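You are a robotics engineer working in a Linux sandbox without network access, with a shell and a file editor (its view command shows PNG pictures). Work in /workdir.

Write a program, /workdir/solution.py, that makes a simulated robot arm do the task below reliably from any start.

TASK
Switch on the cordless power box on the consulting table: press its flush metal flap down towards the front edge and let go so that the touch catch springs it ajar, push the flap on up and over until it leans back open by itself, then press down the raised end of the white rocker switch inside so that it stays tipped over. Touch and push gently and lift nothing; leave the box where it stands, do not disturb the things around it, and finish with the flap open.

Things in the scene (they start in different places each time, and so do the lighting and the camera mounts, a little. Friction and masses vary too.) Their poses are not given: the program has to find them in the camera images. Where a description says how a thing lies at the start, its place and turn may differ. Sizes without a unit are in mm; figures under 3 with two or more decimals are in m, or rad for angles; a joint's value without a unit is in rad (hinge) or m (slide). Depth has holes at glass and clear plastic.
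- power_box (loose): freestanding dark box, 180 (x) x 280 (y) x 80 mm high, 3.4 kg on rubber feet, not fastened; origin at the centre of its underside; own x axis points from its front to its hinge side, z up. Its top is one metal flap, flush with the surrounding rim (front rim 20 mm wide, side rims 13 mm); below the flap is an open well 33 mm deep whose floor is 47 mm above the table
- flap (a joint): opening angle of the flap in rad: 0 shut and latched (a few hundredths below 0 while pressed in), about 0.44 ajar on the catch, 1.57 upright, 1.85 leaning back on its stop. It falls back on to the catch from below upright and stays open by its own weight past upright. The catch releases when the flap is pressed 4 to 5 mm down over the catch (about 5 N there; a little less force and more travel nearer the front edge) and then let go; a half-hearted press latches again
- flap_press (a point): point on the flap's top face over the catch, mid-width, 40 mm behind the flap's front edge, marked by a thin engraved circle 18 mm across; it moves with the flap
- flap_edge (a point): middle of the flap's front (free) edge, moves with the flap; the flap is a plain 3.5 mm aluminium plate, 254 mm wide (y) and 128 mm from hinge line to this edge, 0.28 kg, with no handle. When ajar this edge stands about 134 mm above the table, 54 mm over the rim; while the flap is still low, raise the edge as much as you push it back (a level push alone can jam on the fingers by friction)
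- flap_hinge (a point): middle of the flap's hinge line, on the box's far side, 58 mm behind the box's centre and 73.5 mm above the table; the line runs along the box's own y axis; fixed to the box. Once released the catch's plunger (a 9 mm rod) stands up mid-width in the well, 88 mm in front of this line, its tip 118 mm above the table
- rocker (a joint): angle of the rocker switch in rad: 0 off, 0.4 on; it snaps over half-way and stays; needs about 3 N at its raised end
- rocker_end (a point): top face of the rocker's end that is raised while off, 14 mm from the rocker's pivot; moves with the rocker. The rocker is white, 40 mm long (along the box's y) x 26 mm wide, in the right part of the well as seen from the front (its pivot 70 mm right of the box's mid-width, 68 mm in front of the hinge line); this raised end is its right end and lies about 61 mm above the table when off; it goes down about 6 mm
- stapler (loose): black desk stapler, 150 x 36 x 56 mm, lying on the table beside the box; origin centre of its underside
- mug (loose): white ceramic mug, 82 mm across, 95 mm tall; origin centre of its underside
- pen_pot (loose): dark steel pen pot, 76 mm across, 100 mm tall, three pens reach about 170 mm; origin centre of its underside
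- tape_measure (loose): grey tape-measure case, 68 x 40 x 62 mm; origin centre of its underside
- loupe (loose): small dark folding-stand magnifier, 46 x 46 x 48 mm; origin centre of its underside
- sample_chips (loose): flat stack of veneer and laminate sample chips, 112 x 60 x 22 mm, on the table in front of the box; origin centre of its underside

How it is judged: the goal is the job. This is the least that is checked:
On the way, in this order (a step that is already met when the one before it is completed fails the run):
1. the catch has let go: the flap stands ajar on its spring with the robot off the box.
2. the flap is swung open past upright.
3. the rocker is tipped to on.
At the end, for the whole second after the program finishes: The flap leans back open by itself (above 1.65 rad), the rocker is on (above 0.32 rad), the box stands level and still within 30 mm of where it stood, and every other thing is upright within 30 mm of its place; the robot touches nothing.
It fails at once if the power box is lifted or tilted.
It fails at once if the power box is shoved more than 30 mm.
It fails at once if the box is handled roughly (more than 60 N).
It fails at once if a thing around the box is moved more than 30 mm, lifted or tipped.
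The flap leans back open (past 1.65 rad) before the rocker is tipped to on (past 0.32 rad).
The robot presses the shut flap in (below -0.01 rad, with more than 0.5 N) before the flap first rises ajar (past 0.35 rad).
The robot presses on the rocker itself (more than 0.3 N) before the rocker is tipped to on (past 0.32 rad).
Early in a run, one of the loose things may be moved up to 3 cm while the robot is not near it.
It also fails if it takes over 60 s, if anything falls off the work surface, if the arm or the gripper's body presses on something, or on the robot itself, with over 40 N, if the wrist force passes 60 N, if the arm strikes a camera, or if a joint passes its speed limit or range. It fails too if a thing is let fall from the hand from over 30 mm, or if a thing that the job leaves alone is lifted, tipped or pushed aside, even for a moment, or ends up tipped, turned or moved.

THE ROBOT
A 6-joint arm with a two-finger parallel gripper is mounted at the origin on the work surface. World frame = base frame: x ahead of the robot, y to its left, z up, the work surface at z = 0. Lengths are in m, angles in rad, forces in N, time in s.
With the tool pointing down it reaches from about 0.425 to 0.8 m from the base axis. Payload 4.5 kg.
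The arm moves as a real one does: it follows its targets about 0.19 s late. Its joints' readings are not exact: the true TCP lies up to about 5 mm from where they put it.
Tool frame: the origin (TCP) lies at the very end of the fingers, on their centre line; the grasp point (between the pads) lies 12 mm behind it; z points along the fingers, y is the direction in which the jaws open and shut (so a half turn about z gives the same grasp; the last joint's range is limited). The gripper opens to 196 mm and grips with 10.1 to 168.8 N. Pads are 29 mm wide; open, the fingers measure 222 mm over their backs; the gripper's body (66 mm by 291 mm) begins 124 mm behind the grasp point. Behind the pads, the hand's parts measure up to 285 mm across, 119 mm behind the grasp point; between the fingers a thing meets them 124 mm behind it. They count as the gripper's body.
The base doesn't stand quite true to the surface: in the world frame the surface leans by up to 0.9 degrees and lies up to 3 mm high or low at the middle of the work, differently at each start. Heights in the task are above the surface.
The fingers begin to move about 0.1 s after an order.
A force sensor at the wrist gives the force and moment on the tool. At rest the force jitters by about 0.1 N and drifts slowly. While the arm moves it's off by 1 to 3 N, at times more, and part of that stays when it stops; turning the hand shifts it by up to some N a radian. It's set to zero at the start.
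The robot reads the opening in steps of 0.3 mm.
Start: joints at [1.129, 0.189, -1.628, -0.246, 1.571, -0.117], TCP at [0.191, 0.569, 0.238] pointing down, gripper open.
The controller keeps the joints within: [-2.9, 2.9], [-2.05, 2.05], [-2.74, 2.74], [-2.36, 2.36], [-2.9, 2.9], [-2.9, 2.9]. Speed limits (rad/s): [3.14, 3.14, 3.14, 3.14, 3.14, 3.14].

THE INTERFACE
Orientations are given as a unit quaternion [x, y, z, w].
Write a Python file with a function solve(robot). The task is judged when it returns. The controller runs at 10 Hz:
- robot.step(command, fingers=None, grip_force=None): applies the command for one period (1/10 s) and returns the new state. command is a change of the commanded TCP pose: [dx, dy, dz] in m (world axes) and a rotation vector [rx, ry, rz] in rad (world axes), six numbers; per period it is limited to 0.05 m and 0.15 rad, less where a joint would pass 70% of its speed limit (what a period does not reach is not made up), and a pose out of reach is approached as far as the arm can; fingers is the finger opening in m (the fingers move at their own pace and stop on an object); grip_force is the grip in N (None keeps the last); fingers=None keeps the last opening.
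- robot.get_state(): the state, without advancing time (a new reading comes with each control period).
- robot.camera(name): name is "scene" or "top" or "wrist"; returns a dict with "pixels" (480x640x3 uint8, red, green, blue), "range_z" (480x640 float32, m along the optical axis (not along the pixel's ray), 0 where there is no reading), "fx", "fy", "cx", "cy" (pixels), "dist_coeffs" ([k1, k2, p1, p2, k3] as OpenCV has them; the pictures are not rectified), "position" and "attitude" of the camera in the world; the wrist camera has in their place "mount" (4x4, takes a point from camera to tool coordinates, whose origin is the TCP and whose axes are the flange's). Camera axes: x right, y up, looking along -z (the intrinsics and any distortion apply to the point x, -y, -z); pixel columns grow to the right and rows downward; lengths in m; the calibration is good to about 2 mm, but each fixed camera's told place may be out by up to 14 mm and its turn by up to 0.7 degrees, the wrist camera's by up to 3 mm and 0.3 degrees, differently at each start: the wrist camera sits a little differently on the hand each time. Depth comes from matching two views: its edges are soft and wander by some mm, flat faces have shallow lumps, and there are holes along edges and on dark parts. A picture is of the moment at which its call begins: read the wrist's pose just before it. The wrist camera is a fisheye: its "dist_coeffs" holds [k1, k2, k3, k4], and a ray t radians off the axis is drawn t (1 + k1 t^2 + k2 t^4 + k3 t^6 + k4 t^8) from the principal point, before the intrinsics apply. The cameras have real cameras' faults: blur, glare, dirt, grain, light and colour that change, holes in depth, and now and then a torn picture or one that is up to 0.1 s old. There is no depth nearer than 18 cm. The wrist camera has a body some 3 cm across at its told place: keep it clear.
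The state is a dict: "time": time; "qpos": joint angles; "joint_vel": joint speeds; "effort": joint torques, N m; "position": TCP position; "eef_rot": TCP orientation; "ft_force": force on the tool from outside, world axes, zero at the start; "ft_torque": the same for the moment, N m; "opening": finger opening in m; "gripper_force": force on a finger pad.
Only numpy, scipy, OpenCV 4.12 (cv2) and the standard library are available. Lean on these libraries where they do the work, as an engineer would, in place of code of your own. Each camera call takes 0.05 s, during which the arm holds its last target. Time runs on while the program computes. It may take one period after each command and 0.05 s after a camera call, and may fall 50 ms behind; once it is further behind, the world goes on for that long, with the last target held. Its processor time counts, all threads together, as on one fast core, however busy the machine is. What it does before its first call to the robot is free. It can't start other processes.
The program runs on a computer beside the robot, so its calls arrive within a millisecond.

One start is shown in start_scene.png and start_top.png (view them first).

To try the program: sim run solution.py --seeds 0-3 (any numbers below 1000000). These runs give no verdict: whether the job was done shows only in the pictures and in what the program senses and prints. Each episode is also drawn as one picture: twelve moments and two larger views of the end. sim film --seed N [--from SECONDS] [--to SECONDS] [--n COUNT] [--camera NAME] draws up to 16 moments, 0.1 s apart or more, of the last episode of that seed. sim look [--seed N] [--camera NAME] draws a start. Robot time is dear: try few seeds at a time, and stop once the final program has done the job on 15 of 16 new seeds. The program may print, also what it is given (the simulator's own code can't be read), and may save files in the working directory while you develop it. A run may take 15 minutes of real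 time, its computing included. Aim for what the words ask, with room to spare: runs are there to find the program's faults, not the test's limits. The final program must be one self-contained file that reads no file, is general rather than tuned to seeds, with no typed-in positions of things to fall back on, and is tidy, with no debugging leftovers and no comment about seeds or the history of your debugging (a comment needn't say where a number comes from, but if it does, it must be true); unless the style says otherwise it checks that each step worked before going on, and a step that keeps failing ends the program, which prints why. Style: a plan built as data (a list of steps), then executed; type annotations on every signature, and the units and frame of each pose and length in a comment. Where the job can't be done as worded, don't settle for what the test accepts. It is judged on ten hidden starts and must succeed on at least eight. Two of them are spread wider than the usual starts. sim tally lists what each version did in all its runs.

View /workdir/start_scene.png

View /workdir/start_top.png

```bash
cd /workdir; ls -la; sim --help; sim run --help; sim film --help; sim look --help; nproc; python3 -c "import sys; print(sys.version)"; python3 -c "import matplotlib"
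```

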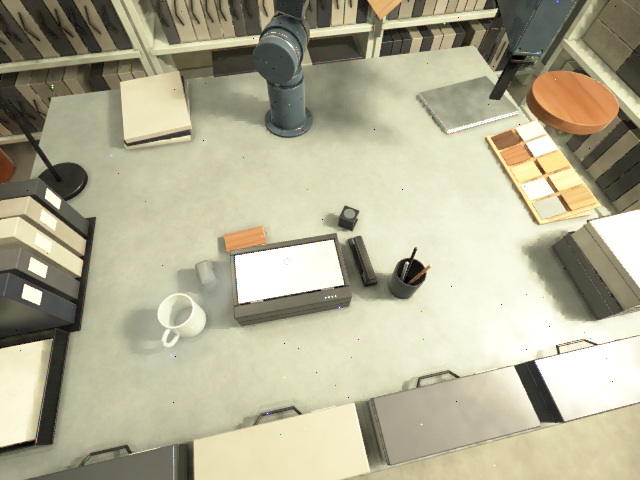

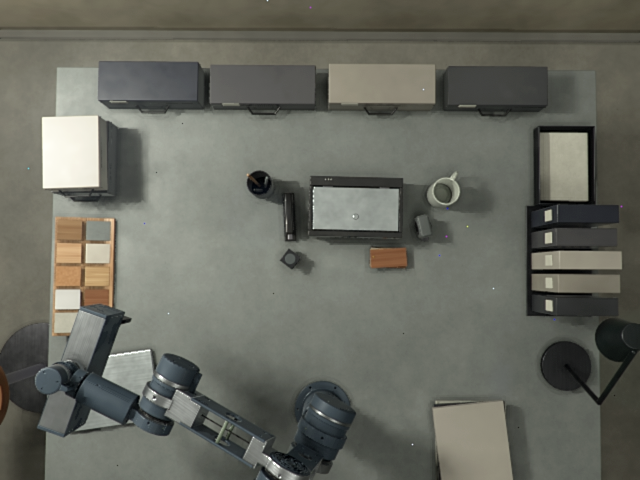

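```text
total 732
drwxr-xr-x  3 agent agent   4096 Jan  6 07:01 .
drwxr-xr-x 23 root  root    4096 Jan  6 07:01 ..
drwxr-xr-x  2 agent agent   4096 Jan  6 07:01 pics
-rw-r--r--  1 agent agent 406108 Jan  1  1970 start_scene.png
-rw-r--r--  1 agent agent 324731 Jan  1  1970 start_top.png
usage: sim [-h] {run,look,film,tally} ...

positional arguments:
  {run,look,film,tally}

options:
  -h, --help            show this help message and exit
usage: sim run [-h] [--seeds SEEDS] [--film] program

positional arguments:
  program

options:
  -h, --help     show this help message and exit
  --seeds SEEDS
  --film
usage: sim film [-h] [--seed SEED] [--from START] [--to STOP] [--n N]
                [--camera CAMERA]

options:
  -h, --help       show this help message and exit
  --seed SEED
  --from START
  --to STOP
  --n N
  --camera CAMERA
usage: sim look [-h] [--seed SEED] [--camera CAMERA]

options:
  -h, --help       show this help message and exit
  --seed SEED
  --camera CAMERA
4
3.13.15 (main, Aug  5 2026, 12:25:43) [GCC 15.3.0]
Traceback (most recent call last):
  File "<string>", line 1, in <module>
    import matplotlib
ModuleNotFoundError: No module named 'matplotlib'
```

```bash
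cd /workdir; mkdir -p dev; cat > dev/probe0.py <<'E'
import numpy as np, pickle, time
def solve(robot):
    s=robot.get_state(); print(s)
    d={'s':s}
    for n in ('scene','top','wrist'):
        c=robot.camera(n); d[n]=c
        print(n,{k:v for k,v in c.items() if k not in('pixels','range_z')})
    tag=int(abs(d['top']['position'][0])*1e6)
    pickle.dump(d,open(f'/workdir/dev/p0_{tag}.pkl','wb'))
    print(tag)
E
sim run dev/probe0.py --seeds 0-5; ls dev pics; sim look --seed 0 --camera wrist
```

```text
seed 0: ran (1.45 s)
  peaks (forces smoothed over 0.04 s; joint_speed as a share of its limit): {'wrist_N': 0.03, 'joint_speed': 0.0}
  printed:
    {'time': 0.0, 'qpos': array([ 1.12899967,  0.18928645, -1.62876621, -0.245623  ,  1.57080416,
           -0.11700353]), 'joint_vel': array([ 5.32620430e-04, -2.75112232e-04, -6.56593013e-04, -1.01403993e-04,
           -8.42192410e-04,  5.45068858e-05]), 'effort': array([-8.58218519e-02, -3.76378182e+01,  2.91191197e+01, -8.16859631e+00,
           -3.27517198e-02,  5.13618868e-03]), 'position': array([0.19126002, 0.56823888, 0.23771194]), 'eef_rot': array([ 8.12130488e-01,  5.83475281e-01, -7.16229752e-04,  3.92397070e-04]), 'ft_force': array([0., 0., 0.]), 'ft_torque': array([-7.37816407e-05, -1.03813126e-03,  6.27976393e-04]), 'gripper_force': 0.0, 'opening': 0.19639199999999998}
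    scene {'fx': 330.26666666666665, 'fy': 330.26666666666665, 'cx': 319.5, 'cy': 239.5, 'dist_coeffs': array([-0.0033,  0.0014,  0.    ,  0.    ,  0.    ]), 'position': array([ 0.92972118, -0.11102586,  0.85247345]), 'attitude': array([0.20675406, 0.14670337, 0.58462279, 0.77067962])}
    top {'fx': 610.8933333333333, 'fy': 610.72, 'cx': 317.3533333333333, 'cy': 242.08666666666667, 'dist_coeffs': array([0., 0., 0., 0., 0.]), 'position': array([ 0.40981304, -0.00695604,  1.9026409 ]), 'attitude': array([-0.02648351,  0.02097723,  0.71139539, -0.70197948])}
    wrist {'fx': 172.96666666666664, 'fy': 172.96666666666664, 'cx': 319.5, 'cy': 239.5, 'dist_coeffs': array([ 0.1158, -0.0274,  0.    ,  0.    ]), 'mount': array([[-2.10326258e-04,  9.74381922e-01,  2.24899590e-01,
             8.20854491e-02],
           [ 9.99999722e-01,  3.65761554e-04, -6.49468711e-04,
             2.48662327e-02],
           [-7.15090194e-04,  2.24899391e-01, -9.74381728e-01,
            -2.44812810e-01],
           [ 0.00000000e+00,  0.00000000e+00,  0.00000000e+00,
             1.00000000e+00]])}
    409813
seed 1: ran (1.45 s)
  peaks (forces smoothed over 0.04 s; joint_speed as a share of its limit): {'wrist_N': 0.04, 'joint_speed': 0.0}
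  printed:
    {'time': 0.0, 'qpos': array([ 1.12900531,  0.18928136, -1.62877133, -0.24562247,  1.570808  ,
           -0.1169995 ]), 'joint_vel': array([-2.02760208e-04,  3.11502033e-04, -6.97999174e-04, -1.68233337e-05,
            6.22608842e-04,  6.94567254e-04]), 'effort': array([-4.56925913e-01, -3.71907457e+01,  2.92441435e+01, -8.21171942e+00,
           -4.26023149e-02,  1.19521525e-02]), 'position': array([0.19125483, 0.56823863, 0.23771216]), 'eef_rot': array([ 8.12130021e-01,  5.83475931e-01, -7.17407205e-04,  3.90857722e-04]), 'ft_force': array([0., 0., 0.]), 'ft_torque': array([0.01203253, 0.00802123, 0.00453399]), 'gripper_force': 0.0, 'opening': 0.19639199999999998}
    scene {'fx': 330.26666666666665, 'fy': 330.26666666666665, 'cx': 319.5, 'cy': 239.5, 'dist_coeffs': array([-0.0033,  0.0014,  0.    ,  0.    ,  0.    ]), 'position': array([ 0.9457047 , -0.12232326,  0.79969901]), 'attitude': array([0.22141449, 0.15419367, 0.55766005, 0.78499376])}
    top {'fx': 610.8933333333333, 'fy': 610.72, 'cx': 317.3533333333333, 'cy': 242.08666666666667, 'dist_coeffs': array([0., 0., 0., 0., 0.]), 'position': array([0.40571694, 0.02409661, 1.91625245]), 'attitude': array([-0.02436924,  0.01913238,  0.71388207, -0.69958022])}
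    wrist {'fx': 172.96666666666664, 'fy': 172.96666666666664, 'cx': 319.5, 'cy': 239.5, 'dist_coeffs': array([ 0.1158, -0.0274,  0.    ,  0.    ]), 'mount': array([[-2.10326258e-04,  9.74381922e-01,  2.24899590e-01,
             8.20856252e-02],
           [ 9.99999722e-01,  3.65761554e-04, -6.49468711e-04,
             2.48646544e-02],
           [-7.15090194e-04,  2.24899391e-01, -9.74381728e-01,
            -2.44812206e-01],
           [ 0.00000000e+00,  0.00000000e+00,  0.00000000e+00,
             1.00000000e+00]])}
    405716
seed 2: ran (1.45 s)
  peaks (forces smoothed over 0.04 s; joint_speed as a share of its limit): {'wrist_N': 0.04, 'joint_speed': 0.0}
  printed:
    {'time': 0.0, 'qpos': array([ 1.12900235,  0.18928999, -1.62802574, -0.24561949,  1.57080208,
           -0.11699821]), 'joint_vel': array([-0.00018645, -0.00045619,  0.00092051,  0.0005214 ,  0.00048922,
           -0.00058015]), 'effort': array([ 3.55177477e-03, -3.77800172e+01,  3.12474290e+01, -8.16549550e+00,
           -2.57012066e-02, -9.18515780e-03]), 'position': array([0.19138324, 0.5685016 , 0.23809797]), 'eef_rot': array([ 8.12131448e-01,  5.83474343e-01, -3.94967356e-04,  2.15573880e-04]), 'ft_force': array([0., 0., 0.]), 'ft_torque': array([-0.00018471,  0.00174806,  0.0013182 ]), 'gripper_force': 0.0, 'opening': 0.19639199999999998}
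    scene {'fx': 330.26666666666665, 'fy': 330.26666666666665, 'cx': 319.5, 'cy': 239.5, 'dist_coeffs': array([-0.0033,  0.0014,  0.    ,  0.    ,  0.    ]), 'position': array([ 0.94404644, -0.09992364,  0.82812113]), 'attitude': array([0.20187202, 0.15212552, 0.5937724 , 0.7638978 ])}
    top {'fx': 610.8933333333333, 'fy': 610.72, 'cx': 317.3533333333333, 'cy': 242.08666666666667, 'dist_coeffs': array([0., 0., 0., 0., 0.]), 'position': array([0.39526977, 0.01557833, 1.92818733]), 'attitude': array([ 0.02660934, -0.02908098, -0.70178132,  0.71130107])}
    wrist {'fx': 172.96666666666664, 'fy': 172.96666666666664, 'cx': 319.5, 'cy': 239.5, 'dist_coeffs': array([ 0.1158, -0.0274,  0.    ,  0.    ]), 'mount': array([[-2.10326258e-04,  9.74381922e-01,  2.24899590e-01,
             8.20859229e-02],
           [ 9.99999722e-01,  3.65761554e-04, -6.49468711e-04,
             2.48603167e-02],
           [-7.15090194e-04,  2.24899391e-01, -9.74381728e-01,
            -2.44810318e-01],
           [ 0.00000000e+00,  0.00000000e+00,  0.00000000e+00,
             1.00000000e+00]])}
    395269
seed 3: ran (1.45 s)
  peaks (forces smoothed over 0.04 s; joint_speed as a share of its limit): {'wrist_N': 0.04, 'joint_speed': 0.0}
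  printed:
    {'time': 0.0, 'qpos': array([ 1.12899492,  0.18928916, -1.62876826, -0.24562423,  1.5707996 ,
           -0.11700019]), 'joint_vel': array([-0.00037962,  0.00044044,  0.00020254,  0.00071853, -0.00017174,
           -0.00026181]), 'effort': array([ 5.07320592e-01, -3.77779444e+01,  2.90888815e+01, -8.14436881e+00,
            2.61820412e-02, -1.78565956e-03]), 'position': array([0.19126382, 0.56823691, 0.23770952]), 'eef_rot': array([ 8.12132847e-01,  5.83471996e-01, -7.16670058e-04,  3.95247908e-04]), 'ft_force': array([0., 0., 0.]), 'ft_torque': array([-0.00947254,  0.00148366,  0.00722116]), 'gripper_force': 0.0, 'opening': 0.19639199999999998}
    scene {'fx': 330.26666666666665, 'fy': 330.26666666666665, 'cx': 319.5, 'cy': 239.5, 'dist_coeffs': array([-0.0033,  0.0014,  0.    ,  0.    ,  0.    ]), 'position': array([ 0.93567427, -0.10852847,  0.83398128]), 'attitude': array([0.196838  , 0.14750725, 0.58498557, 0.77284429])}
    top {'fx': 610.8933333333333, 'fy': 610.72, 'cx': 317.3533333333333, 'cy': 242.08666666666667, 'dist_coeffs': array([0., 0., 0., 0., 0.]), 'position': array([0.38377267, 0.0110313 , 1.92402001]), 'attitude': array([ 0.02524165, -0.02230219, -0.69830778,  0.7150047 ])}
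    wrist {'fx': 172.96666666666664, 'fy': 172.96666666666664, 'cx': 319.5, 'cy': 239.5, 'dist_coeffs': array([ 0.1158, -0.0274,  0.    ,  0.    ]), 'mount': array([[-2.10326258e-04,  9.74381922e-01,  2.24899590e-01,
             8.20860264e-02],
           [ 9.99999722e-01,  3.65761554e-04, -6.49468711e-04,
             2.48643748e-02],
           [-7.15090194e-04,  2.24899391e-01, -9.74381728e-01,
            -2.44812610e-01],
           [ 0.00000000e+00,  0.00000000e+00,  0.00000000e+00,
             1.00000000e+00]])}
    383772
seed 4: ran (1.45 s)
  peaks (forces smoothed over 0.04 s; joint_speed as a share of its limit): {'wrist_N': 0.03, 'joint_speed': 0.0}
  printed:
    {'time': 0.0, 'qpos': array([ 1.12900395,  0.18888279, -1.62800535, -0.24561489,  1.57080634,
           -0.11700029]), 'joint_vel': array([-1.18753654e-04, -6.48645083e-04, -3.33559050e-04, -4.65703969e-05,
           -2.43483732e-04, -1.09104816e-04]), 'effort': array([-3.07153400e-01, -4.27158438e+01,  3.13647072e+01, -8.21947639e+00,
           -5.33694912e-02, -6.94851606e-03]), 'position': array([0.19138848, 0.56851805, 0.23835025]), 'eef_rot': array([ 8.12130434e-01,  5.83475880e-01, -2.11001316e-04,  1.11197813e-04]), 'ft_force': array([0., 0., 0.]), 'ft_torque': array([ 0.00168036, -0.00314282,  0.01470687]), 'gripper_force': 0.0, 'opening': 0.19639199999999998}
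    scene {'fx': 330.26666666666665, 'fy': 330.26666666666665, 'cx': 319.5, 'cy': 239.5, 'dist_coeffs': array([-0.0033,  0.0014,  0.    ,  0.    ,  0.    ]), 'position': array([ 0.95216231, -0.08006102,  0.83661835]), 'attitude': array([0.21441504, 0.16964817, 0.57985906, 0.76746932])}
    top {'fx': 610.8933333333333, 'fy': 610.72, 'cx': 317.3533333333333, 'cy': 242.08666666666667, 'dist_coeffs': array([0., 0., 0., 0., 0.]), 'position': array([0.40150267, 0.0133284 , 1.91882297]), 'attitude': array([ 0.02644463, -0.02089294, -0.70442274,  0.70898009])}
    wrist {'fx': 172.96666666666664, 'fy': 172.96666666666664, 'cx': 319.5, 'cy': 239.5, 'dist_coeffs': array([ 0.1158, -0.0274,  0.    ,  0.    ]), 'mount': array([[-2.10326258e-04,  9.74381922e-01,  2.24899590e-01,
             8.20853709e-02],
           [ 9.99999722e-01,  3.65761554e-04, -6.49468711e-04,
             2.48654806e-02],
           [-7.15090194e-04,  2.24899391e-01, -9.74381728e-01,
            -2.44812298e-01],
           [ 0.00000000e+00,  0.00000000e+00,  0.00000000e+00,
             1.00000000e+00]])}
    401502
seed 5: ran (1.45 s)
  peaks (forces smoothed over 0.04 s; joint_speed as a share of its limit): {'wrist_N': 0.02, 'joint_speed': 0.0}
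  printed:
    {'time': 0.0, 'qpos': array([ 1.12900264,  0.18928867, -1.62802645, -0.24562204,  1.57080593,
           -0.11700217]), 'joint_vel': array([ 0.00016967,  0.00094704, -0.00075679, -0.0014121 ,  0.00049461,
           -0.00021499]), 'effort': array([-1.30979938e-01, -3.78468010e+01,  3.12203317e+01, -8.15087025e+00,
           -5.29210888e-02,  5.98224864e-03]), 'position': array([0.19138221, 0.56850269, 0.23809895]), 'eef_rot': array([ 8.12130209e-01,  5.83476069e-01, -3.94520015e-04,  2.13119505e-04]), 'ft_force': array([0., 0., 0.]), 'ft_torque': array([-0.01415376, -0.00497803, -0.00120751]), 'gripper_force': 0.0, 'opening': 0.19639199999999998}
    scene {'fx': 330.26666666666665, 'fy': 330.26666666666665, 'cx': 319.5, 'cy': 239.5, 'dist_coeffs': array([-0.0033,  0.0014,  0.    ,  0.    ,  0.    ]), 'position': array([ 0.93987174, -0.12177678,  0.83077922]), 'attitude': array([0.20763553, 0.14521205, 0.58253195, 0.77230659])}
    top {'fx': 610.8933333333333, 'fy': 610.72, 'cx': 317.3533333333333, 'cy': 242.08666666666667, 'dist_coeffs': array([0., 0., 0., 0., 0.]), 'position': array([0.39655151, 0.00720581, 1.90389201]), 'attitude': array([-0.02389984,  0.02273574,  0.71433486, -0.69902617])}
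    wrist {'fx': 172.96666666666664, 'fy': 172.96666666666664, 'cx': 319.5, 'cy': 239.5, 'dist_coeffs': array([ 0.1158, -0.0274,  0.    ,  0.    ]), 'mount': array([[-2.10326258e-04,  9.74381922e-01,  2.24899590e-01,
             8.20859244e-02],
           [ 9.99999722e-01,  3.65761554e-04, -6.49468711e-04,
             2.48612338e-02],
           [-7.15090194e-04,  2.24899391e-01, -9.74381728e-01,
            -2.44810802e-01],
           [ 0.00000000e+00,  0.00000000e+00,  0.00000000e+00,
             1.00000000e+00]])}
    396551
6 run
dev:
p0_383772.pkl
p0_395269.pkl
p0_396551.pkl
p0_401502.pkl
p0_405716.pkl
p0_409813.pkl
probe0.py

pics:
picture: /workdir/pics/look_1.png
```

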